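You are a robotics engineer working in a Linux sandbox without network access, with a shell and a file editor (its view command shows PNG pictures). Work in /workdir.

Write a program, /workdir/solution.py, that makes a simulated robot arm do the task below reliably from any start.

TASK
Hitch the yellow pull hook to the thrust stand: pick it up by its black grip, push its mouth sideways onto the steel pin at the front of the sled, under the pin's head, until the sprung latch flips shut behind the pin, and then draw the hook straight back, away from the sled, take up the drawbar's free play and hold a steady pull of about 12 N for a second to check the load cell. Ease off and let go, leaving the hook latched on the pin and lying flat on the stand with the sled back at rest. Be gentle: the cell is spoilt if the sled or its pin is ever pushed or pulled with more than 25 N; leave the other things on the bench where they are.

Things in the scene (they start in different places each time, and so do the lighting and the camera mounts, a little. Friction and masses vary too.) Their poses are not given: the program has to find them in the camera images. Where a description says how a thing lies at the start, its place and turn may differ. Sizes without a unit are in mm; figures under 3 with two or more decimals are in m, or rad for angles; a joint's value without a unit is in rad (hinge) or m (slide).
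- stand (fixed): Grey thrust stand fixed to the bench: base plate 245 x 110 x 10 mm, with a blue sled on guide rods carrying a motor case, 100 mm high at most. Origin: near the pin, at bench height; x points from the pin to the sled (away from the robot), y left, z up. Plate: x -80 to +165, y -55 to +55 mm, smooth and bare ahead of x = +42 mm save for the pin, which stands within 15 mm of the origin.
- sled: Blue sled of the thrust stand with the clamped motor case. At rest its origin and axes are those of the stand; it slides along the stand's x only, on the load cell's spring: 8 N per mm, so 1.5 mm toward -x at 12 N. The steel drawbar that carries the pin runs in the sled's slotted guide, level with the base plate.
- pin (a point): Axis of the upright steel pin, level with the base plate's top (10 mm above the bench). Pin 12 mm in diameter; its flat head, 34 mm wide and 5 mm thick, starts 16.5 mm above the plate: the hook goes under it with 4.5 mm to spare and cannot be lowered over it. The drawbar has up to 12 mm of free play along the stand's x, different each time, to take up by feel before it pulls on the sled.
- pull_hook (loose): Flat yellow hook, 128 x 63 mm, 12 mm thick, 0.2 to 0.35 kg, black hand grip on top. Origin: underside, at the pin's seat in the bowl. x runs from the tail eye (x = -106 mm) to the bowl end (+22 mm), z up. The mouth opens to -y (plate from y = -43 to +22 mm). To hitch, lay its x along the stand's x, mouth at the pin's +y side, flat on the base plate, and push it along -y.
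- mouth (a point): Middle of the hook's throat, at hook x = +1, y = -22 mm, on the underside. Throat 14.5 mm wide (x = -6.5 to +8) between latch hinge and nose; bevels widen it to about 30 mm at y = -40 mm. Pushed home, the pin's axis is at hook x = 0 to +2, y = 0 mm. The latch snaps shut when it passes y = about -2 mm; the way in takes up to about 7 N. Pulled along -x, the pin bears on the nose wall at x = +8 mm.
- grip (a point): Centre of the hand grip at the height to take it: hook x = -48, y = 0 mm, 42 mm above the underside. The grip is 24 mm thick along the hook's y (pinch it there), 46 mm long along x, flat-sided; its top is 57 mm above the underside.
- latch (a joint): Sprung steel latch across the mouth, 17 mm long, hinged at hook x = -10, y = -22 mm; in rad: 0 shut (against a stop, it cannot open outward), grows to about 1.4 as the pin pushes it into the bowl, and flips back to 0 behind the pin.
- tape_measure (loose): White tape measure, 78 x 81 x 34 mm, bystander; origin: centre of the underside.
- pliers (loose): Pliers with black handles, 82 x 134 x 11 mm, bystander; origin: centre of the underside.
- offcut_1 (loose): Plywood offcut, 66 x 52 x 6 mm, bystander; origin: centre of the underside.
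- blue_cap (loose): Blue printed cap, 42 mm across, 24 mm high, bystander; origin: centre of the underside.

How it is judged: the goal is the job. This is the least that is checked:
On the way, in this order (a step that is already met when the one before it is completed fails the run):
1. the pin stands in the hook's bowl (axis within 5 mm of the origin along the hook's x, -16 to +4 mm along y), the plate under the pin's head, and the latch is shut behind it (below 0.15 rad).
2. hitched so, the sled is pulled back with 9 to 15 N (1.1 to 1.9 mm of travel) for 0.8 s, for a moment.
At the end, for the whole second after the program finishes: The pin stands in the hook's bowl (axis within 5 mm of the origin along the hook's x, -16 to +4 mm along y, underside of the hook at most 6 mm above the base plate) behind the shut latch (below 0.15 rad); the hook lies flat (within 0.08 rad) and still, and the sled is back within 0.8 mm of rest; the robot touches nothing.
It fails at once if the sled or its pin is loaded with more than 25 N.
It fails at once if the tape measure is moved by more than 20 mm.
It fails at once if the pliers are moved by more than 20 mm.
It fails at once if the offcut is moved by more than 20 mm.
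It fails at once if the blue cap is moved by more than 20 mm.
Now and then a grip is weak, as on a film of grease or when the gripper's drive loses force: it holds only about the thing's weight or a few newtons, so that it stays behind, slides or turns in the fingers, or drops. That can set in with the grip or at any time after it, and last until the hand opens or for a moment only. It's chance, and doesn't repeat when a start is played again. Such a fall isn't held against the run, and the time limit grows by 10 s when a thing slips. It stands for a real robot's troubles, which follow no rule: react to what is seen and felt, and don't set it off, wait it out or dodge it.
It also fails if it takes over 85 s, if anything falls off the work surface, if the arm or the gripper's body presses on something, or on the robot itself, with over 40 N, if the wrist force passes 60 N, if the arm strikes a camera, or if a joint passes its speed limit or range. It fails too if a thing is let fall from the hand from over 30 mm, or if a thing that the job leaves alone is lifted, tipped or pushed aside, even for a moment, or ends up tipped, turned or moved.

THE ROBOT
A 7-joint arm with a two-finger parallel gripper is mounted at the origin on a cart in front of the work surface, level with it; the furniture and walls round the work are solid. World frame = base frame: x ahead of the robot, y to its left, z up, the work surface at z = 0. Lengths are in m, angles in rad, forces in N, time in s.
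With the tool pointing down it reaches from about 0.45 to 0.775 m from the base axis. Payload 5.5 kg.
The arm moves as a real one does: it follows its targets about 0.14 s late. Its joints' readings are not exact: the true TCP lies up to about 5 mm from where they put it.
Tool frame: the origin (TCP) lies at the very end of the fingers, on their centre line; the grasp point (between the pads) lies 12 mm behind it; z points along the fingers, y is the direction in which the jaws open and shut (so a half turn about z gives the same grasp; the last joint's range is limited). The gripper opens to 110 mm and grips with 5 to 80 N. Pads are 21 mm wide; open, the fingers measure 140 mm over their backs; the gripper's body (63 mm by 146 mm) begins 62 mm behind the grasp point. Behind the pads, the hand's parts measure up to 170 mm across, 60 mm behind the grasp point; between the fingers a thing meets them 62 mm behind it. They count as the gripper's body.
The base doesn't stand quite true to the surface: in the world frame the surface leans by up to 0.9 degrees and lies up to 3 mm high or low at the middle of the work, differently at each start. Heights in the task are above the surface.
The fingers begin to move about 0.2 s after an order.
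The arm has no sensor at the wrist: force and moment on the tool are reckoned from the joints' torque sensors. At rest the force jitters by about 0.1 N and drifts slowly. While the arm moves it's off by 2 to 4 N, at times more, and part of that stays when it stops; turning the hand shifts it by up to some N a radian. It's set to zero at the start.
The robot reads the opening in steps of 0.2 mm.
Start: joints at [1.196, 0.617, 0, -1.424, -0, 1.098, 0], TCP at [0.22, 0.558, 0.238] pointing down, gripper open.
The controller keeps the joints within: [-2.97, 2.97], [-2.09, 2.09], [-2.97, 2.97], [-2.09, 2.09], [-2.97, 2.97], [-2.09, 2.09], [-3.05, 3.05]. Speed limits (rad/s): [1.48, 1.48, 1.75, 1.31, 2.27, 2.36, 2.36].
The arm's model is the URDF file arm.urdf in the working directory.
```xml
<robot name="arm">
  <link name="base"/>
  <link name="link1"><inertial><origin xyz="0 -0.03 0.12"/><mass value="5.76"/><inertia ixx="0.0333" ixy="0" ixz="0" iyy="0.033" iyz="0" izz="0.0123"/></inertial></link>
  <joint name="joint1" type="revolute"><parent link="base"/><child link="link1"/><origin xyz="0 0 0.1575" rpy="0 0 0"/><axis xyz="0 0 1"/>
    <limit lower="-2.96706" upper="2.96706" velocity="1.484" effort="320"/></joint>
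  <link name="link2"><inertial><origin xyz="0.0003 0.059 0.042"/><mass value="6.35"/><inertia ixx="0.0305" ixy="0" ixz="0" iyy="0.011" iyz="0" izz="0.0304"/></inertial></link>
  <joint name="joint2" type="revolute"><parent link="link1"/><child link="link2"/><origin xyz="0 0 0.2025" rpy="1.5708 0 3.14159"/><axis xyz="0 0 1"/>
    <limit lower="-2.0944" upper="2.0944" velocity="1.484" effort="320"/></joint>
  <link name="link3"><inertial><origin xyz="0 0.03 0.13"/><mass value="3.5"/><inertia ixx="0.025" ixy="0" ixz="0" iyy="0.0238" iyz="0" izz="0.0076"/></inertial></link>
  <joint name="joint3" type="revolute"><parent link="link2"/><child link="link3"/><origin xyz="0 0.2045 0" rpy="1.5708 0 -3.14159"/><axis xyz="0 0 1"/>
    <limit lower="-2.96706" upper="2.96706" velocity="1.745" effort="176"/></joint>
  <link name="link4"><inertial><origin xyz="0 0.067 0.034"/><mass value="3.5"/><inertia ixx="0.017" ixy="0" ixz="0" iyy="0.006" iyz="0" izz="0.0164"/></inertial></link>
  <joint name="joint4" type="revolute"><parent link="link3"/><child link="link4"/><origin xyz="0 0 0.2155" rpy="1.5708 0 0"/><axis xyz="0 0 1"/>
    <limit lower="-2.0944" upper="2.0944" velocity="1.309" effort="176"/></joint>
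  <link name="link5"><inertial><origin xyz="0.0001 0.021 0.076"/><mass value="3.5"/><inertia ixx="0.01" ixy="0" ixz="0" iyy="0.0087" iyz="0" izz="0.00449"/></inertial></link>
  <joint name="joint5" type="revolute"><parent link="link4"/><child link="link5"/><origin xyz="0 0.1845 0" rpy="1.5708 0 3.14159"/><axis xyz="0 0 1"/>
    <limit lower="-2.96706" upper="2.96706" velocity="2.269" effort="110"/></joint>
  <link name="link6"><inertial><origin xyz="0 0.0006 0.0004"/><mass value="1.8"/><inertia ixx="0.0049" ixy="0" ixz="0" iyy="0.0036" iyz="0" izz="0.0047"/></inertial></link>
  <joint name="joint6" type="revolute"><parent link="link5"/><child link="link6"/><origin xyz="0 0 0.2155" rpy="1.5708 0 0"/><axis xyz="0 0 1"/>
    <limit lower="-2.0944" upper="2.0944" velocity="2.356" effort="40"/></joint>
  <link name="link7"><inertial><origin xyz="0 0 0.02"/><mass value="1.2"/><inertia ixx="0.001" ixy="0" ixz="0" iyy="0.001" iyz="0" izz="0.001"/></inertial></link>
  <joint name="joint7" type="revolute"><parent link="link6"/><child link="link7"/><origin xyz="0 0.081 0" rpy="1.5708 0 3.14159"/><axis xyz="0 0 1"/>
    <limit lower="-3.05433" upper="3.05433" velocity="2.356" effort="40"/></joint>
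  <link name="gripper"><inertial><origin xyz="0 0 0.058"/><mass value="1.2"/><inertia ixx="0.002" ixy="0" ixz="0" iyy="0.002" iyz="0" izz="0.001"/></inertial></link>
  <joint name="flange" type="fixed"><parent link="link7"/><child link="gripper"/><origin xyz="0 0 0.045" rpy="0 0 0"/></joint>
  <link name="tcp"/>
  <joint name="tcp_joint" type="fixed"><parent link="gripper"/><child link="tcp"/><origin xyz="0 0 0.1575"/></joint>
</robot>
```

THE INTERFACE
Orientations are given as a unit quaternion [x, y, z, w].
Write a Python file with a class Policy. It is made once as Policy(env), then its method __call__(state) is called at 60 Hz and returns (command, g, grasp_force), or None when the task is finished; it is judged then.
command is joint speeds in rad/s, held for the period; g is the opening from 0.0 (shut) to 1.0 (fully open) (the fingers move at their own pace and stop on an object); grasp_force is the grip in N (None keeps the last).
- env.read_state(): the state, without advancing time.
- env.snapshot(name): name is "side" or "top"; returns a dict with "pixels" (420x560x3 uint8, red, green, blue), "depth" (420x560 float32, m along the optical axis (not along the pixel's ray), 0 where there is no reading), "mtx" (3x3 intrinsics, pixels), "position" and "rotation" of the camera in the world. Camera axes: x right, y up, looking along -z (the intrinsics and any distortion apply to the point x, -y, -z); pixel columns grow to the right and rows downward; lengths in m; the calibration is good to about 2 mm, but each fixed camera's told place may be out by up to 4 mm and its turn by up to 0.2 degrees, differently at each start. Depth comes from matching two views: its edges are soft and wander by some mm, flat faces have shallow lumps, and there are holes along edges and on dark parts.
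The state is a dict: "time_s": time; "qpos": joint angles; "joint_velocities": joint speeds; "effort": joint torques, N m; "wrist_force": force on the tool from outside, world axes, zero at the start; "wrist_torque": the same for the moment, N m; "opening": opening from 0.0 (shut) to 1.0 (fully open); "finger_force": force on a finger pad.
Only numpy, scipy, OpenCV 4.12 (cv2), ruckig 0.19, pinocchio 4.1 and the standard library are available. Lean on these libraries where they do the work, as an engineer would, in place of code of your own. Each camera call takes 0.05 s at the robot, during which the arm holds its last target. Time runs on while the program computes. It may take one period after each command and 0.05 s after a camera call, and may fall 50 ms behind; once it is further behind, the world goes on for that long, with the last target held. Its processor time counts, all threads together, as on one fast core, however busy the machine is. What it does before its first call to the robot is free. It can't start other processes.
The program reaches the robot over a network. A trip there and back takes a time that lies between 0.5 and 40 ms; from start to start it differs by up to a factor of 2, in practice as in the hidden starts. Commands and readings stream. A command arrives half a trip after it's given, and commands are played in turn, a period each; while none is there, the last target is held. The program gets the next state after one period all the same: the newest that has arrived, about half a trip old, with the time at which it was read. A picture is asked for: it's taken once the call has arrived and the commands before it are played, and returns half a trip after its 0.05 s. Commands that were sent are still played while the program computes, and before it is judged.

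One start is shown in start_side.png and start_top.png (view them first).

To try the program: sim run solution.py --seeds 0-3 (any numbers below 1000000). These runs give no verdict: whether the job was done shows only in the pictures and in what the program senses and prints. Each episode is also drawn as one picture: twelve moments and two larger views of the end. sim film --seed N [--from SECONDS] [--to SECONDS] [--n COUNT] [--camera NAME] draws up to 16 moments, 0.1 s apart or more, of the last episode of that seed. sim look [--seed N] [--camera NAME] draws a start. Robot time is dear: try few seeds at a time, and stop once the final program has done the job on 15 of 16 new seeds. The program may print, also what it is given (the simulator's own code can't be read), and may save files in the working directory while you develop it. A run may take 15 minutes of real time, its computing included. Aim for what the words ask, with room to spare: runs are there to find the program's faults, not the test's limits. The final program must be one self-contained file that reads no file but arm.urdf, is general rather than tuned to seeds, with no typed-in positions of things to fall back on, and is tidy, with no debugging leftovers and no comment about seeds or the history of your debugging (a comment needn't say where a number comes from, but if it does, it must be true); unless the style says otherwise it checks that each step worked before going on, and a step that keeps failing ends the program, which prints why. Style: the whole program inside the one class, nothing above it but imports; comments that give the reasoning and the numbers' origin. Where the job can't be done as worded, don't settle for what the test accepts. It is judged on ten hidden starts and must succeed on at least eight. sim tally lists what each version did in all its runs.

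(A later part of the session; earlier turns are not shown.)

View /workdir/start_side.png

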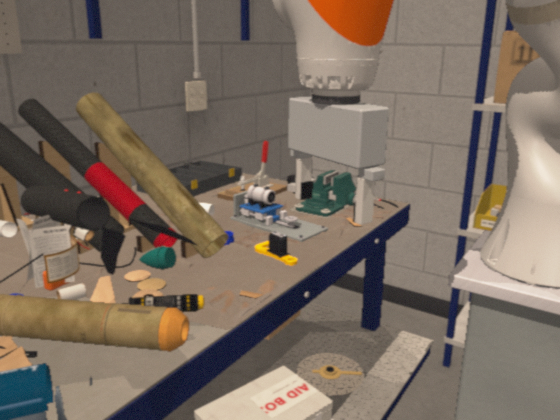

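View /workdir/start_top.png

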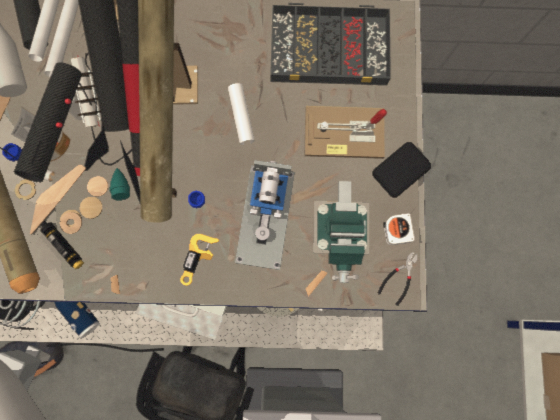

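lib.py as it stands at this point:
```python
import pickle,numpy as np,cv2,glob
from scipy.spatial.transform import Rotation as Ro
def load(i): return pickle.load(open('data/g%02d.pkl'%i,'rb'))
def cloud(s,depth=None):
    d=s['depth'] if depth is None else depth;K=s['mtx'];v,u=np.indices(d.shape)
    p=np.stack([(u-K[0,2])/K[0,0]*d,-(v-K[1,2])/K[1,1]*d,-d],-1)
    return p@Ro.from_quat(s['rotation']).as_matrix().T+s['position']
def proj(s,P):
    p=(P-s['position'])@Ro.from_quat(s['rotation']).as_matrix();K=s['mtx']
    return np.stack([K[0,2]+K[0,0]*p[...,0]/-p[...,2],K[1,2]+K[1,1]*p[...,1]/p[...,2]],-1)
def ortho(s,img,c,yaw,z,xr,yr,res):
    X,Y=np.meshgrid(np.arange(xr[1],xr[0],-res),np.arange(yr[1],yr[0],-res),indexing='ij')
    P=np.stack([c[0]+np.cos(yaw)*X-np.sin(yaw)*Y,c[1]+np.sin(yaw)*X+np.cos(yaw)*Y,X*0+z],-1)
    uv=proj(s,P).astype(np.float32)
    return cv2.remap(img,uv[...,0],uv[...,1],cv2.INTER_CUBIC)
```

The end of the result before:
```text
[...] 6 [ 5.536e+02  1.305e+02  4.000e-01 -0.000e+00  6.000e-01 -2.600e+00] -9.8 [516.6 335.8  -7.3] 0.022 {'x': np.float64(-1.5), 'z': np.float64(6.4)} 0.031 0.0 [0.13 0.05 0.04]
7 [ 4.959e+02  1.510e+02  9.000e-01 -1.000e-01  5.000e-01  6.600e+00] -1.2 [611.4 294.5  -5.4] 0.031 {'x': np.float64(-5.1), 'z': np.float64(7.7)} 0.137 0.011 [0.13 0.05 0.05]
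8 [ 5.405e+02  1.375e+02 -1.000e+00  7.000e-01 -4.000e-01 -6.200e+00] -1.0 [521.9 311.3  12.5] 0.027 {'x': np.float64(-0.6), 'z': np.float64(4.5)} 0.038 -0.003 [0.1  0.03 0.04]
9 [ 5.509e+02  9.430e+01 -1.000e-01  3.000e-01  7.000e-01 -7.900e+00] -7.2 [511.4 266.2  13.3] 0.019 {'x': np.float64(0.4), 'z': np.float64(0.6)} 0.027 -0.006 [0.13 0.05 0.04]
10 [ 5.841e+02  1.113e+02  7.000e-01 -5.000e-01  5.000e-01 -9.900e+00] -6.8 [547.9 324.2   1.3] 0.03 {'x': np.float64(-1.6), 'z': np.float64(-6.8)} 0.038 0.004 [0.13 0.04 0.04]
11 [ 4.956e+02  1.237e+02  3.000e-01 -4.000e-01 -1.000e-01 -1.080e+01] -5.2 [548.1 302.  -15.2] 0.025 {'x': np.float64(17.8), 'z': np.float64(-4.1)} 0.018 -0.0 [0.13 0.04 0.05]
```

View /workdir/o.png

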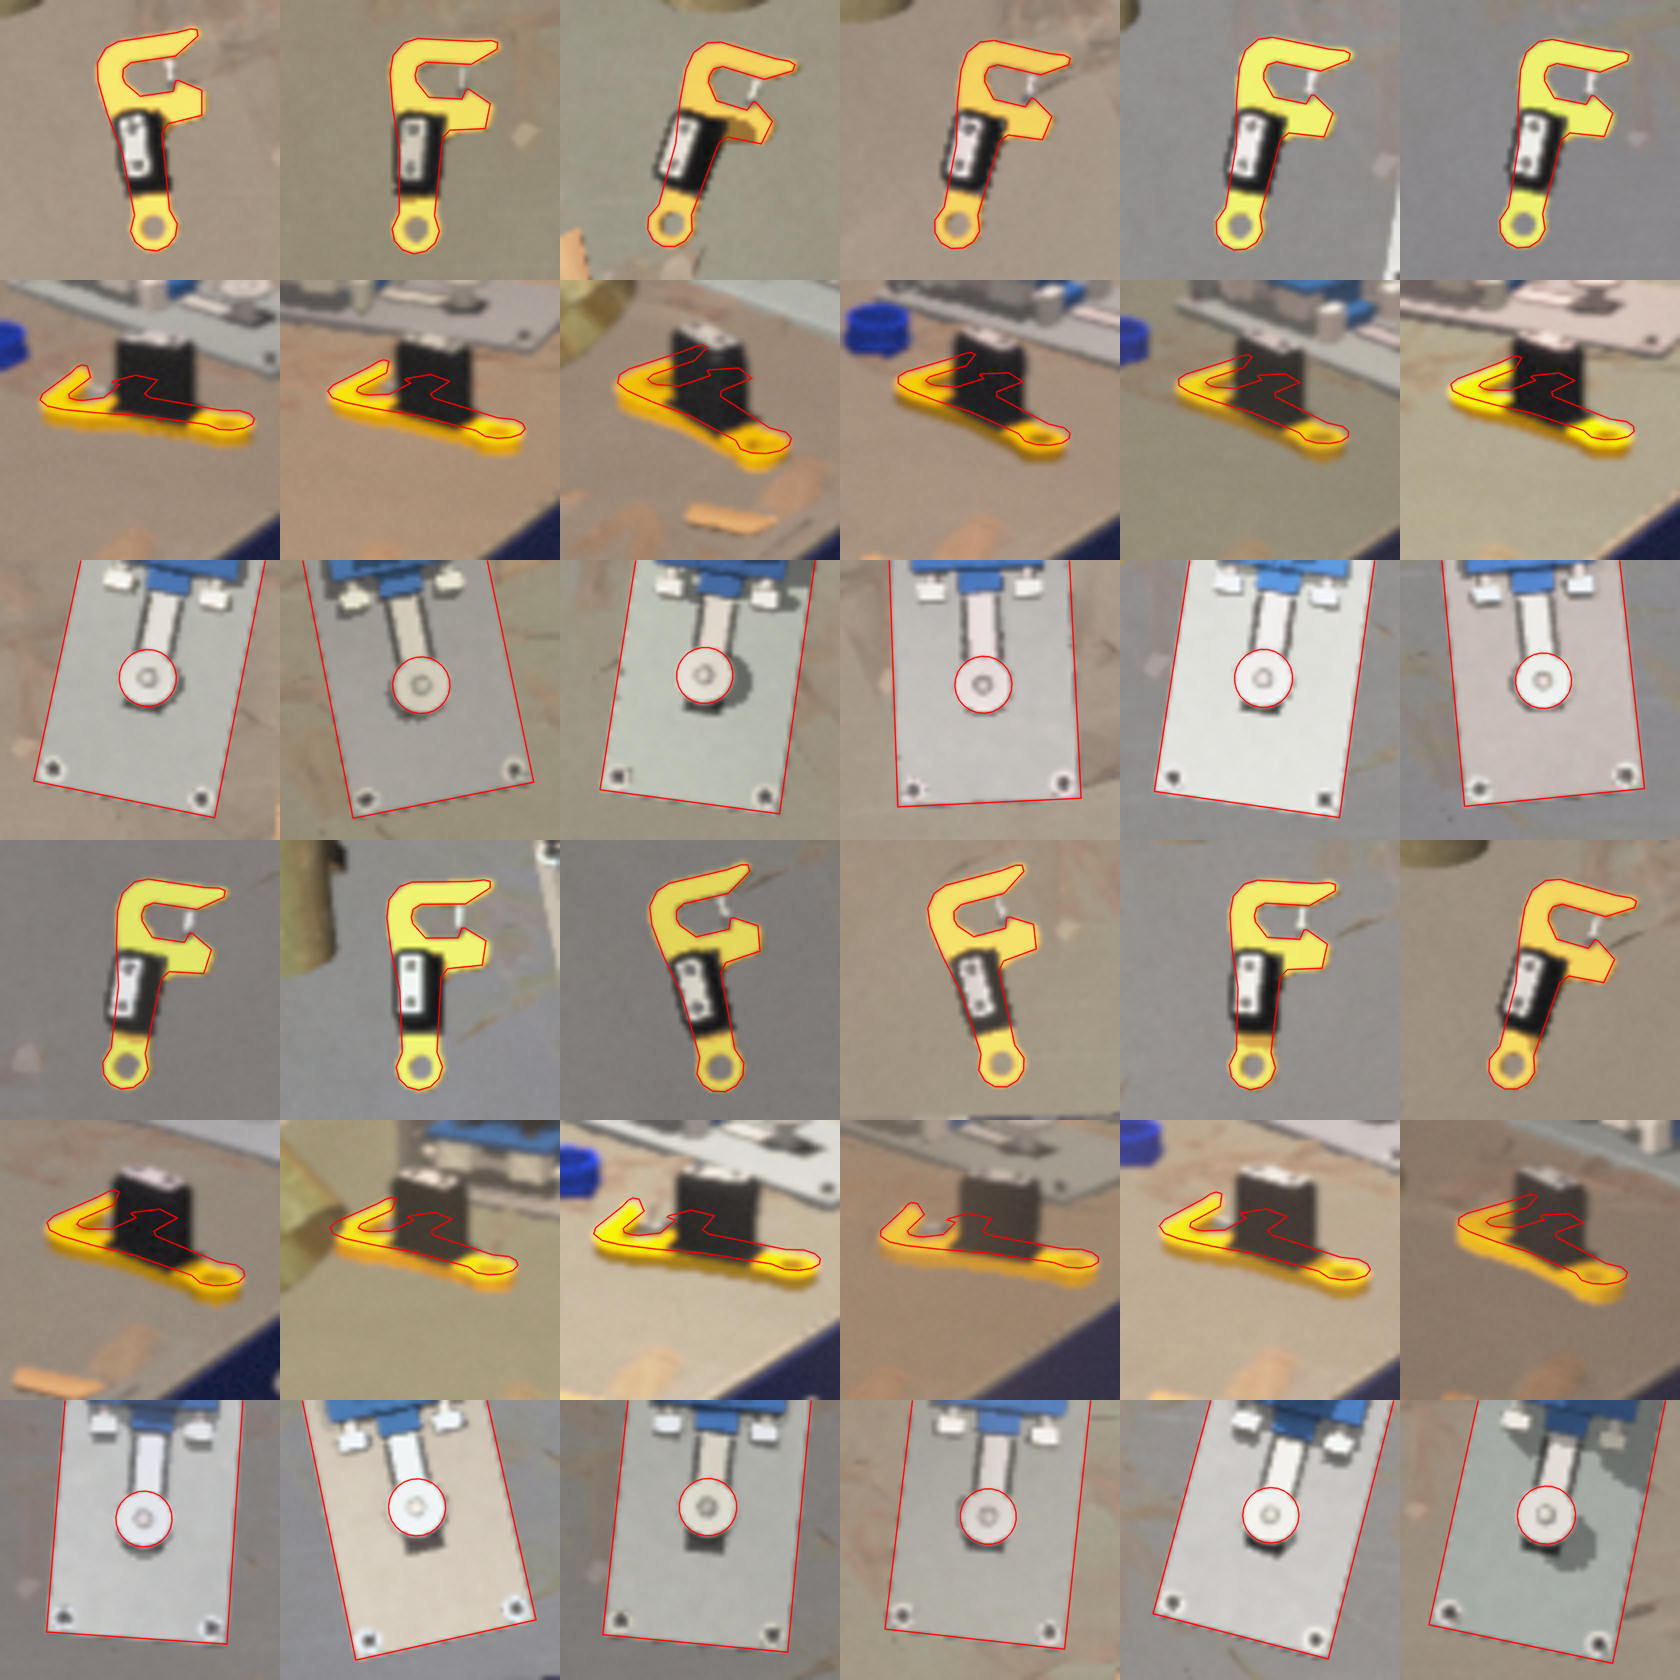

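```bash
cd /workdir; cat > part_exp.py <<'E'

    def __init__(self, env):
        self.env=env
        self.model=pin.buildModelFromUrdf('arm.urdf');self.data=self.model.createData();self.tcp=self.model.getFrameId('tcp')
        self.state=env.read_state();self.q=np.array(self.state['qpos']);self.tool=self.fk(self.q);self.home=self.tool.copy()
        self.g=1.0;self.f=20;self.log=[];self.tag='';self.views={}
        self.job=self.run()
    def fk(self,q):
        pin.framesForwardKinematics(self.model,self.data,q);return self.data.oMf[self.tcp].copy()
    def __call__(self,s):
        self.state=s
        try: v=next(self.job)
        except StopIteration:
            import pickle
            pickle.dump(dict(log=self.log,views=self.views,stand=self.stand.homogeneous,H=self.H.homogeneous,px=self.px),open('data/e_%d.pkl'%round(self.stand.translation[0]*1e4),'wb'));print(round(self.stand.translation[0]*1e4));return None
        self.log.append(dict(s,tag=self.tag,cmd=self.tool.translation.copy(),pos=self.fk(s['qpos']).translation,qc=self.q.copy()))
        return v,self.g,self.f
    def servo(self,T):
        q=self.q.copy();j=[0,1,3,4,5,6]
        for _ in range(2):
            now=self.fk(q);e=np.r_[T.translation-now.translation,pin.log3(T.rotation@now.rotation.T)]
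            J=pin.computeFrameJacobian(self.model,self.data,q,self.tcp,pin.LOCAL_WORLD_ALIGNED)
            q[j]+=np.linalg.solve(J[:,j],e)
        v=(q-self.q)/self.DT;self.q=q;self.tool=T;return v
    def wait(self,t):
        for _ in range(round(t/self.DT)): yield np.zeros(7)
    def move(self,T,t):
        A=self.tool;w=pin.log3(T.rotation@A.rotation.T);n=round(t/self.DT)
        for k in range(1,n+1):
            u=k/n;u=u**3*(10-15*u+6*u*u)
            yield self.servo(pin.SE3(pin.exp3(w*u)@A.rotation,A.translation+u*(T.translation-A.translation)))
    def creep(self,d,v,dist,lim,tare=.5):
        F=[];x=0;f0=self.state['wrist_force']
        while x<dist:
            x+=v*self.DT;F.append(self.state['wrist_force'])
            if -(F[-1]-f0)@d>lim or np.linalg.norm(F[-1]-f0)>lim+7: break
            yield self.servo(pin.SE3(self.tool.rotation,self.tool.translation+d*v*self.DT))
        print(self.tag,x,F[-1]-f0)
    def snap(self,n,top=False):
        self.views[n]=(self.photograph('side'),self.photograph('top',4) if top else None,self.fk(self.state['qpos']).homogeneous)
    def run(self):
        v=self.photograph('top',4);self.bench,pts,h=self.find_bench(v);self.stand=self.find_stand(v,pts,h);px=self.px=self.find_pin(v)
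        H=self.H=self.fit_hook(v,self.spot_hook(v),x=.003,y=.003,yaw=.05)[0];self.snap('start',True)
        hold=self.pose(-.048,0,.030,pitch=np.pi)
        if (H*hold).rotation[:,1]@self.tool.rotation[:,1]<0: hold=self.pose(-.048,0,.030,roll=np.pi)
        print(self.tool,hold)
        self.g=.6;self.tag='go';yield from self.move(H*self.pose(z=.07)*hold,2.5)
        self.tag='down';yield from self.move(H*hold,1.2);yield from self.wait(.3)
        self.tag='close';self.f=15;self.g=0;yield from self.wait(1.2);self.f=70;yield from self.wait(.5);self.snap('grasp')
        self.tag='lift';yield from self.move(H*self.pose(z=.02)*hold,.8);yield from self.wait(.4);self.snap('lift')
        S=self.stand*self.pose(px-.001,0,.01);R=S.rotation
        self.tag='carry';yield from self.move(S*self.pose(0,.07,.01)*hold,2);yield from self.wait(.4);self.snap('stage',True)
        self.tag='touch';yield from self.creep(-R[:,2],.004,.018,7);yield from self.wait(.5)
        self.tag='up';yield from self.move(pin.SE3(self.tool.rotation,self.tool.translation+R[:,2]*.0025),.4);yield from self.wait(.4);self.snap('touch')
        self.tag='in';yield from self.creep(-R[:,1],.008,.045,10)
        self.tag='in2';yield from self.creep(-R[:,1],.003,.04,11);yield from self.wait(.5);self.snap('in',True)
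        self.tag='tug';yield from self.creep(R[:,1],.003,.022,17);yield from self.wait(.5)
        self.tag='back';yield from self.creep(-R[:,1],.003,.013,17);yield from self.wait(.5);self.snap('pre',True)
        self.tag='pull';yield from self.creep(-R[:,0],.002,.025,11);yield from self.wait(1);self.snap('pull',True)
        self.tag='ease';yield from self.creep(R[:,0],.002,.005,30);yield from self.wait(.5);self.snap('ease',True)
        self.tag='open';self.g=.6;yield from self.wait(1)
        self.tag='out';yield from self.move(pin.SE3(self.tool.rotation,self.tool.translation+R[:,2]*.08),1);yield from self.move(self.home,2.5);self.snap('end',True)
E
cat part_head.py part_vision.py part_exp.py > exp.py; sim run exp.py --seeds 0-0; ls pics
```

```text
seed 0: stopped at 46.98 s: the program stopped with an error, or used up its computing time (46.98 s, 0.14 s of it while the program computed)
  peaks (forces smoothed over 0.04 s; joint_speed as a share of its limit): {'wrist_N': 23.41, 'joint_speed': 0.5}
  printed:
    Traceback (most recent call last):
      File "/workdir/exp.py", line 241, in __call__
        try: v=next(self.job)
               ~~~~^^^^^^^^^^
    StopIteration
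    
    During handling of the above exception, another exception occurred:
    
    Traceback (most recent call last):
      File "/workdir/exp.py", line 244, in __call__
        pickle.dump(dict(log=self.log,views=self.views,stand=self.stand.homogeneous,H=self.H.homogeneous,px=self.px),open('data/e_%d.pkl'%round(self.stand.translation[0]*1e4),'wb'));print(round(self.stand.translation[0]*1e4));return None
        ~~~~~~~~~~~^^^^^^^^^^^^^^^^^^^^^^^^^^^^^^^^^^^^^^^^^^^^^^^^^^^^^^^^^^^^^^^^^^^^^^^^^^^^^^^^^^^^^^^^^^^^^^^^^^^^^^^^^^^^^^^^^^^^^^^^^^^^^^^^^^^^^^^^^^^^^^^^^^^^^^^^^^^^^^^^^^
    OSError: [Errno 27] File too large
      R =
       -0.36609   -0.930579 0.000582404
      -0.930578     0.36609   0.0015031
    -0.00161196 8.29563e-06   -0.999999
      p = 0.219659 0.558379 0.237511
       R =
              -1            0  1.22465e-16
               0            1            0
    -1.22465e-16            0           -1
      p = -0.048      0   0.03
    
    touch 0.01099999999999996 [-2.26673662  0.15405841  8.95592946]
    in 0.04506666666666645 [1.36033039 4.84224629 0.12002733]
    in2 0.02625000000000024 [ 3.42615252 10.61131365 -3.56147459]
    tug 0.002900000000000001 [ -2.4176325  -17.1192621    5.53346587]
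    back 0.0031000000000000016 [ 2.66063099 16.92997436 -3.21814323]
    pull 0.008566666666666629 [10.50571336 -3.86834082 -1.3404819 ]
    ease 0.005033333333333316 [-13.35721949   5.14554603   9.56874763]
seed 0 drawn, picture: /workdir/pics/film_13_0.png
1 run
film_13_0.png
```

View /workdir/pics/film_13_0.png

```bash
cd /workdir; ls -la data | tail -15; python - <<'E'
import pickletools,pickle,glob,io
f=glob.glob('data/e_*')[0]
# salvage the log from the truncated pickle
class U(pickle._Unpickler): pass
u=U(open(f,'rb'))
try: u.load()
except Exception as e: print(repr(e))
for st in u.metastack+[u.stack]:
    for o in st:
        if isinstance(o,list) and len(o)>1000: pickle.dump(o,open('data/log0.pkl','wb'));print('log',len(o))
E
```

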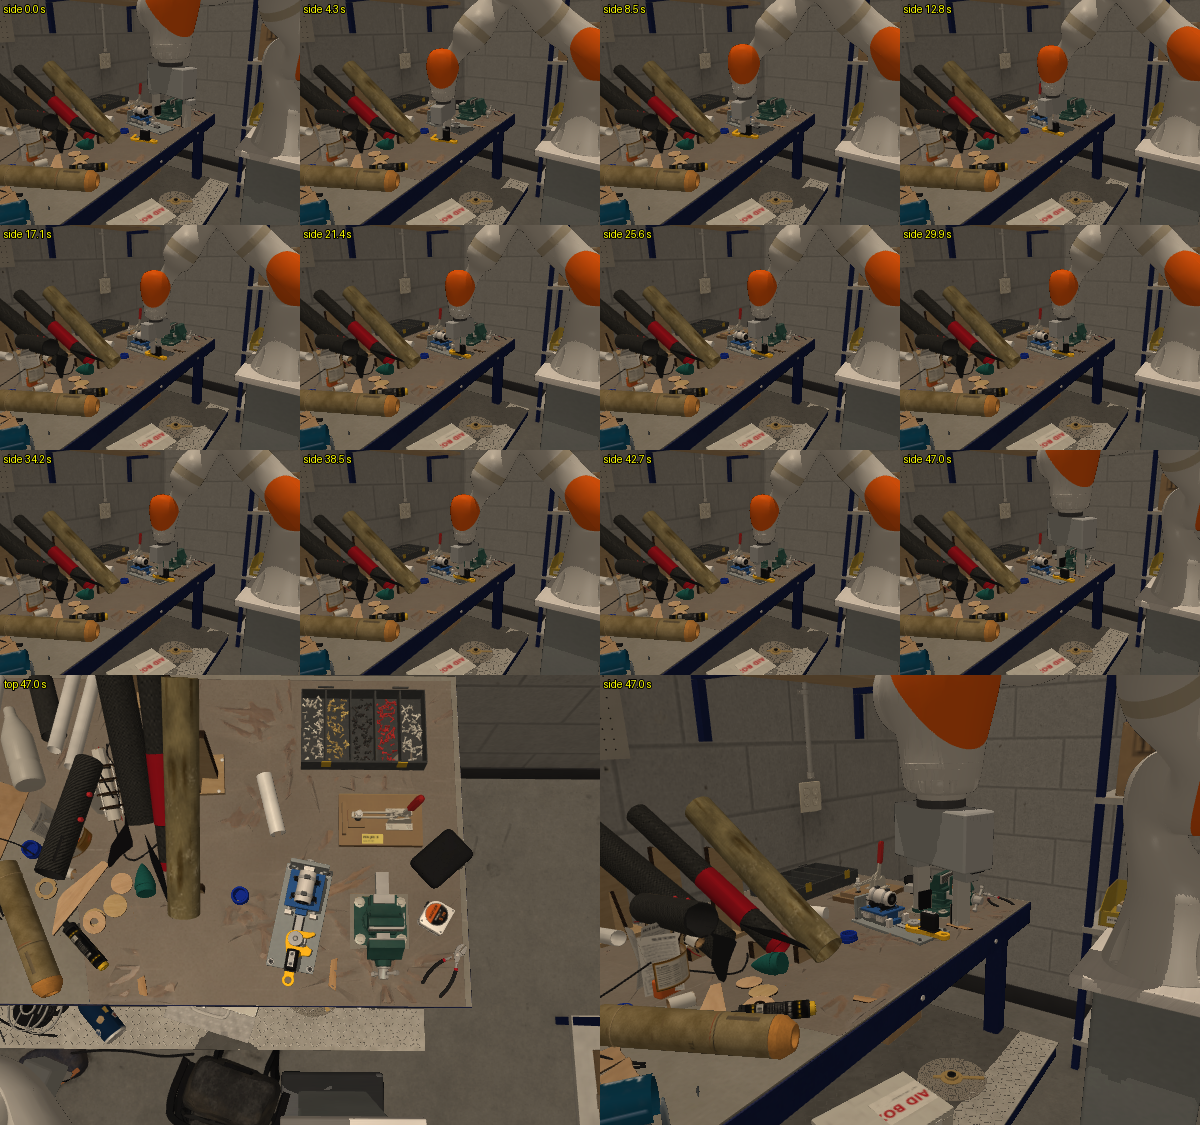

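```text
drwxr-xr-x 2 agent agent     4096 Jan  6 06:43 .
drwxr-xr-x 4 agent agent     4096 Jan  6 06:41 ..
-rw-r--r-- 1 agent agent 67108864 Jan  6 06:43 e_5526.pkl
-rw-r--r-- 1 agent agent  9881119 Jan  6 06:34 g00.pkl
-rw-r--r-- 1 agent agent  9881119 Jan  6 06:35 g01.pkl
-rw-r--r-- 1 agent agent  9881119 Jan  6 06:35 g02.pkl
-rw-r--r-- 1 agent agent  9881119 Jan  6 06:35 g03.pkl
-rw-r--r-- 1 agent agent  9881119 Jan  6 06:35 g04.pkl
-rw-r--r-- 1 agent agent  9881119 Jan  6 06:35 g05.pkl
-rw-r--r-- 1 agent agent  9881119 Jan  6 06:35 g06.pkl
-rw-r--r-- 1 agent agent  9881119 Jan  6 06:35 g07.pkl
-rw-r--r-- 1 agent agent  9881119 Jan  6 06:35 g08.pkl
-rw-r--r-- 1 agent agent  9881119 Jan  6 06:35 g09.pkl
-rw-r--r-- 1 agent agent  9881119 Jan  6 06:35 g10.pkl
-rw-r--r-- 1 agent agent  9881119 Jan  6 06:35 g11.pkl
EOFError()
log 2637
```

```bash
cd /workdir; cat >> lib.py <<'E'
def plot(t,panels,tags=None,W=1700,Hh=330):
    out=[]
    for ys,lo,hi,step in panels:
        im=np.full((Hh,W,3),255,np.uint8);X=(t-t[0])/(t[-1]-t[0])*(W-1)
        for g in np.arange(np.ceil(lo/step)*step,hi,step):
            y=int((hi-g)/(hi-lo)*Hh);cv2.line(im,(0,y),(W,y),(215,)*3 if abs(g)>1e-9 else (90,)*3);cv2.putText(im,'%g'%round(g,3),(0,y),0,.4,(0,0,0))
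        for s in np.arange(np.ceil(t[0]),t[-1]): cv2.putText(im,'%d'%s,(int(np.interp(s,t,X)),Hh-3),0,.35,(0,0,0))
        if tags is not None:
            for k in range(len(t)):
                if k==0 or tags[k]!=tags[k-1]: cv2.line(im,(int(X[k]),0),(int(X[k]),Hh),(160,)*3);cv2.putText(im,tags[k],(int(X[k]),12+12*(k%3)),0,.45,(0,0,0))
        for y,c in zip(np.atleast_2d(ys.T),[(0,0,255),(0,160,0),(255,0,0),(0,160,200),(200,0,200),(200,200,0),(0,0,0)]):
            cv2.polylines(im,[np.int32(np.c_[X,np.clip((hi-y)/(hi-lo),-.1,1.1)*Hh])],False,c,1,cv2.LINE_AA)
        im[-1]=0;out.append(im)
    return np.vstack(out)
E
cat > p.py <<'E'
from lib import *
L=pickle.load(open('data/log0.pkl','rb'));g=lambda k:np.array([l[k] for l in L])
R=Ro.from_euler('z',-11.2,degrees=True).as_matrix()
t=g('time_s');tags=g('tag')
cv2.imwrite('o.png',plot(t,[(g('wrist_force')@R,-15,20,2.5),(g('wrist_torque')@R,-1.5,1.5,.25),((g('cmd')-g('pos'))@R*1e3,-2,2,.5),((g('pos')-g('pos')[tags=='pull'][0])@R*1e3,-15,30,5),(np.c_[g('opening')*110,g('finger_force')],0,80,10)],tags))
print(g('opening')[tags=='lift'][-1]*110,g('opening')[tags=='in2'][-1]*110)
E
python p.py
```

View /workdir/o.png

```text
23.509140271493212 23.754027149321267
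```

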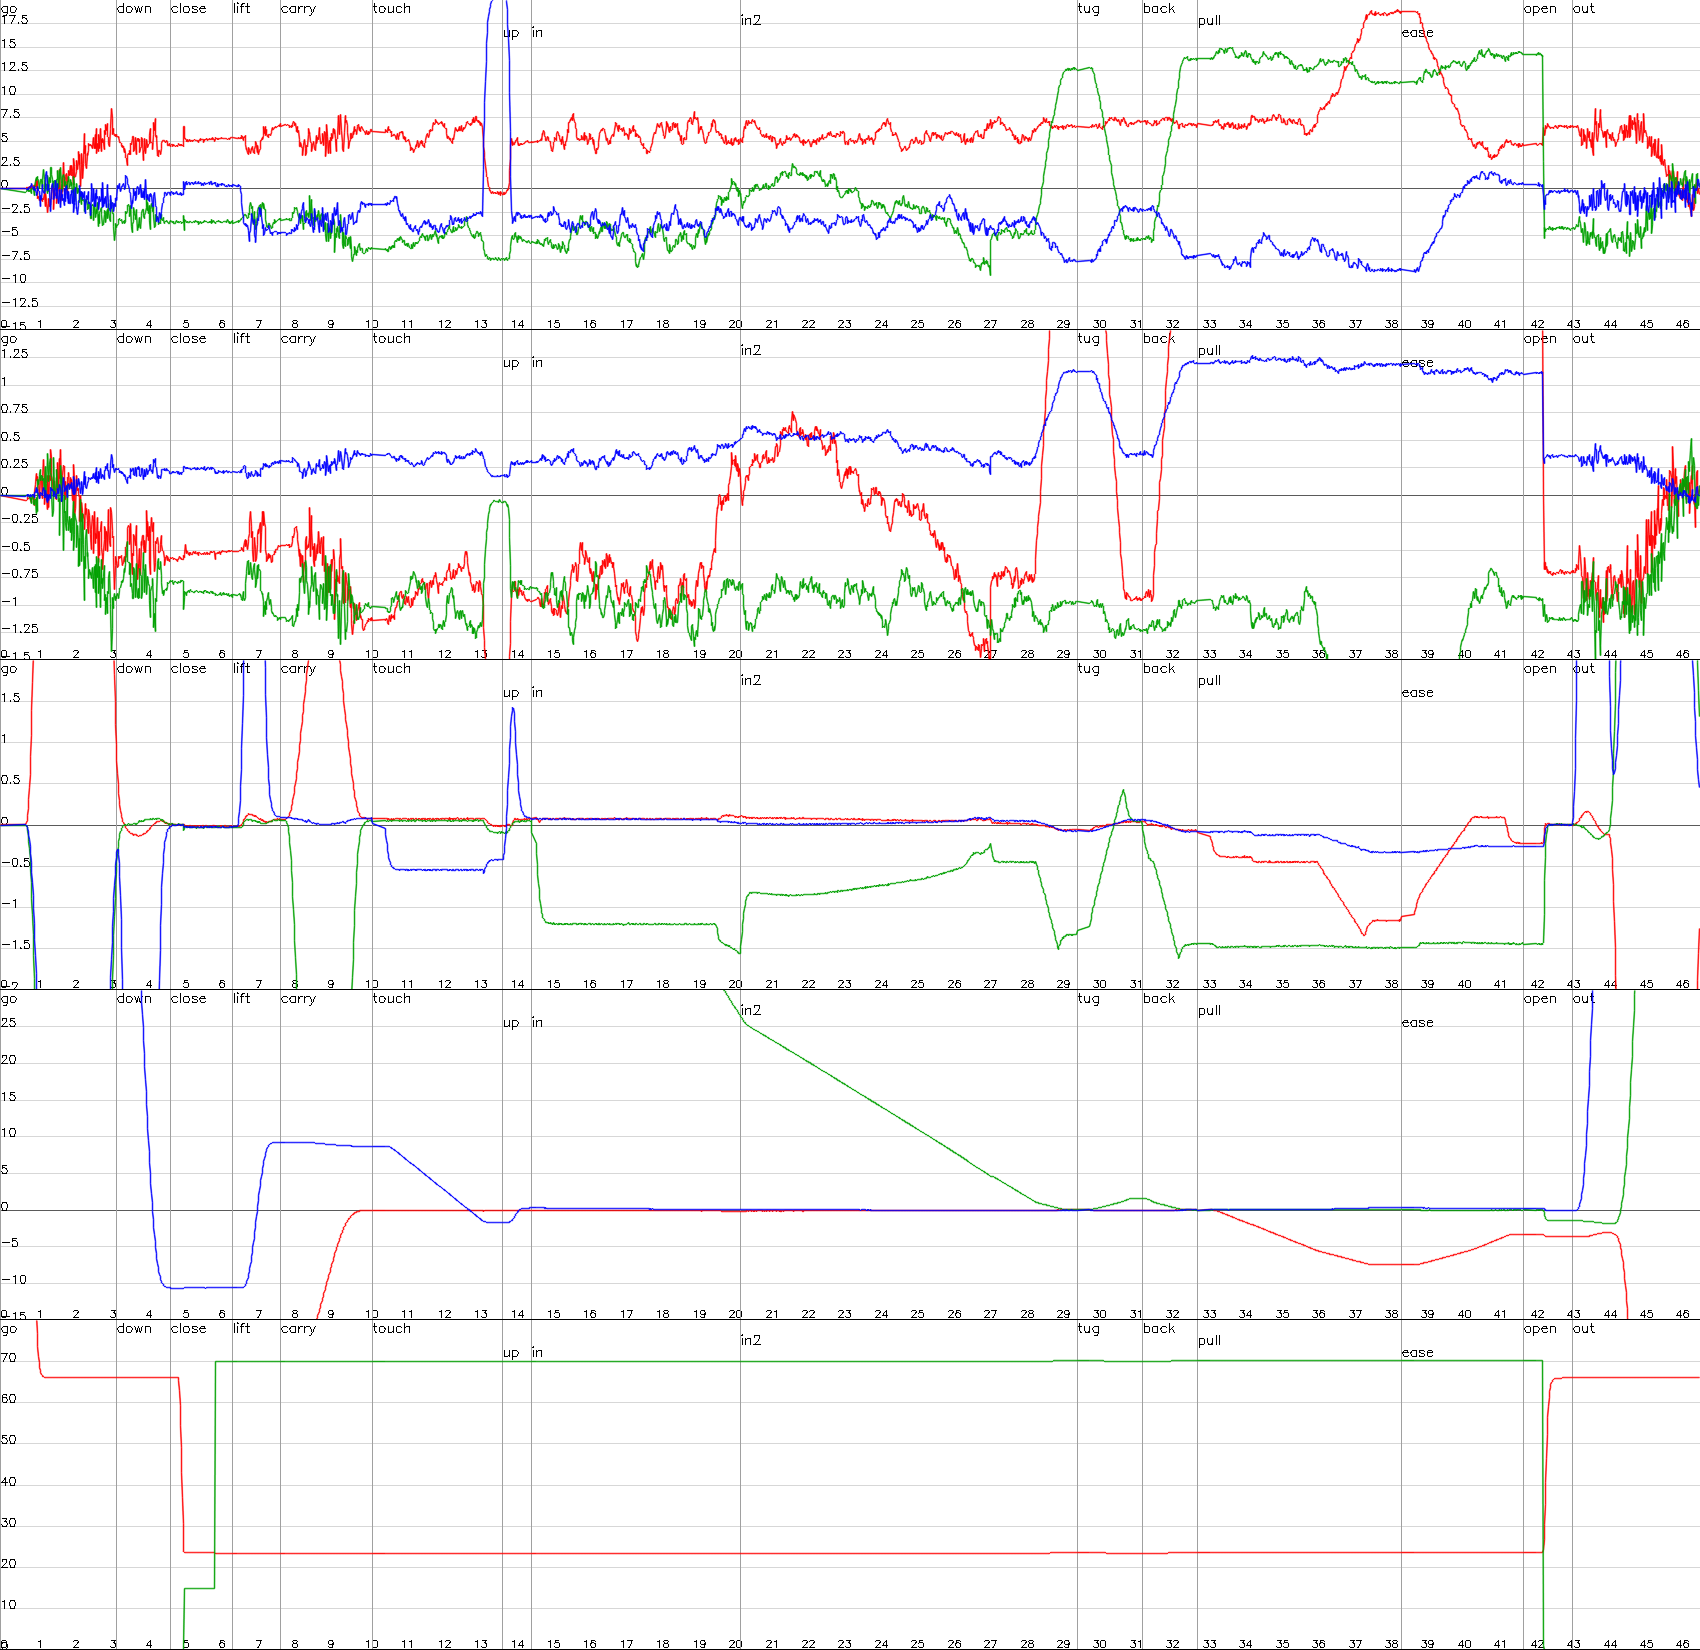

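```bash
cd /workdir; cat > p.py <<'E'
from lib import *
import pinocchio as pin
np.set_printoptions(precision=3,suppress=True,linewidth=150)
L=pickle.load(open('data/log0.pkl','rb'));g=lambda k:np.array([l[k] for l in L])
m=pin.buildModelFromUrdf('arm.urdf');d=m.createData()
t=g('time_s');tags=g('tag');q=g('qpos');qc=g('qc');qd=g('joint_velocities');tau=g('effort')-np.array([pin.computeGeneralizedGravity(m,d,x).copy() for x in q])
still=np.array([k>25 and np.abs(qc[k]-qc[k-22]).max()<1e-9 for k in range(len(t))])&(t>10)&(t<43)
print(still.sum())
for j in range(7):
    e=(qc-q)[still,j];c=np.polyfit(e,tau[still,j],1);print(j,c,np.std(tau[still,j]-np.polyval(c,e)),np.ptp(tau[still,j]),np.std(np.diff(q[:10,j])))
k=np.nonzero(tags=='touch')[0][-1]-45
for i in range(k,k+24): print(round(t[i],3),g('cmd')[i,2]*1e3,g('pos')[i,2]*1e3,g('wrist_force')[i])
k=np.nonzero(tags=='in')[0][0]
for i in range(k-1,k+24): print(round(t[i],3),(g('cmd')[i,1]-g('cmd')[k-1,1])*1e3,(g('pos')[i,1]-g('pos')[k-1,1])*1e3)
E
python p.py
```

```text
141
0 [14251.585     3.352] 1.1141590534027441 11.289882151265711 1.8511884344383052e-05
1 [12937.993     0.974] 0.4985082771874512 11.197007424887339 1.3313006252203802e-05
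2 [7621.338    4.076] 1.1006809162551483 12.41377212122769 4.282774738894706e-06
3 [7508.937   -2.017] 0.6634140598087441 11.823099686478905 1.7786764141216505e-05
4 [5019.26     1.564] 0.2530694034881907 2.751907240962539 9.288154491325072e-06
5 [1703.236    0.973] 0.27244107396675304 7.459525571903609 1.2067460704241483e-05
6 [1733.334    0.32 ] 0.075635858350443 1.0749106483802664 1.6437747171940867e-05
13.025 40.47774870870566 41.02354551678336 [ 5.885 -6.575 -2.853]
13.042 40.411083861037405 40.95884536178951 [ 6.195 -6.404 -2.767]
13.058 40.34441901336914 40.88340955979164 [ 6.513 -6.297 -2.846]
13.075 40.27775416570088 40.82192434687029 [ 6.564 -6.033 -2.648]
13.092 40.21108931803261 40.756055336598266 [ 6.177 -5.903 -2.59 ]
13.108 40.14442447036435 40.681170838485826 [ 6.194 -5.902 -2.691]
13.125 40.077759622696085 40.623262814278135 [ 5.956 -6.12  -2.566]
13.142 40.01109477502782 40.55681074759265 [ 6.074 -6.392 -2.594]
13.158 39.94442992735956 40.48780430362106 [ 6.039 -6.007 -2.671]
13.175 39.8777650796913 40.41537132969938 [ 5.659 -5.864 -2.694]
13.192 39.81110023202304 40.35808313307127 [ 5.916 -5.999 -2.416]
13.208 39.74443538435477 40.28704718995368 [ 5.805 -6.433 -2.682]
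13.225 39.67777053668651 40.2228088891354 [ 5.707 -6.696 -2.761]
13.242 39.611105689018245 40.15375183804426 [ 5.302 -6.693 -2.911]
13.258 39.54444084134998 40.094268725379465 [ 3.87  -6.553  1.974]
13.275 39.47777599368172 40.06101502800033 [ 3.138 -7.056  4.942]
13.292 39.47777599368172 40.042481468046674 [ 2.421 -7.254  7.259]
13.308 39.47777599368172 40.01558673607561 [ 1.899 -7.294  9.174]
13.325 39.47777599368172 39.9953243772557 [ 0.986 -7.487 11.338]
13.342 39.47777599368172 39.97670953871471 [ 0.257 -7.139 13.473]
13.358 39.47777599368172 39.955473903249825 [-0.115 -7.263 15.359]
13.375 39.47777599368172 39.942250555024536 [-0.254 -7.326 16.51 ]
13.392 39.47777599368172 39.93196362276935 [-0.537 -7.473 17.662]
13.408 39.47777599368172 39.92647721776524 [-1.196 -7.429 18.267]
14.575 0.0 0.0
14.592 -0.13078808378189088 0.013775094915041697
14.717 -0.26157616756378177 0.0075141004318712845
14.733 -0.39236425134567265 -0.009511673896095418
14.75 -0.5231523351275635 -0.005679049570411765
14.767 -0.6539404189094544 -0.018205860964515264
14.783 -0.7847285026913453 -0.04664277601668099
14.8 -0.9155165864732362 -0.10715918114656553
14.817 -1.046304670255127 -0.13394524752446957
14.833 -1.177092754037018 -0.19661932024950257
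14.85 -1.3078808378189088 -0.2579212776830375
14.867 -1.4386689216007997 -0.3514030069882157
14.883 -1.5694570053826906 -0.4560796165874459
14.9 -1.7002450891645815 -0.5521303634834773
14.917 -1.8310331729464724 -0.6627721452510671
14.933 -1.9618212567283633 -0.7829101077302669
14.95 -2.092609340510254 -0.9023016850695786
14.967 -2.223397424292145 -1.0306491023924502
14.983 -2.354185508074036 -1.1499824059121588
15.0 -2.484973591855927 -1.2782035578079443
15.017 -2.6157616756378177 -1.4101963412399277
15.033 -2.7465497594197084 -1.5343783579691295
15.05 -2.8773378432015995 -1.6601310863207652
15.067 -3.0081259269834906 -1.7979391374082776
15.083 -3.1389140107653812 -1.9179212749749763
```

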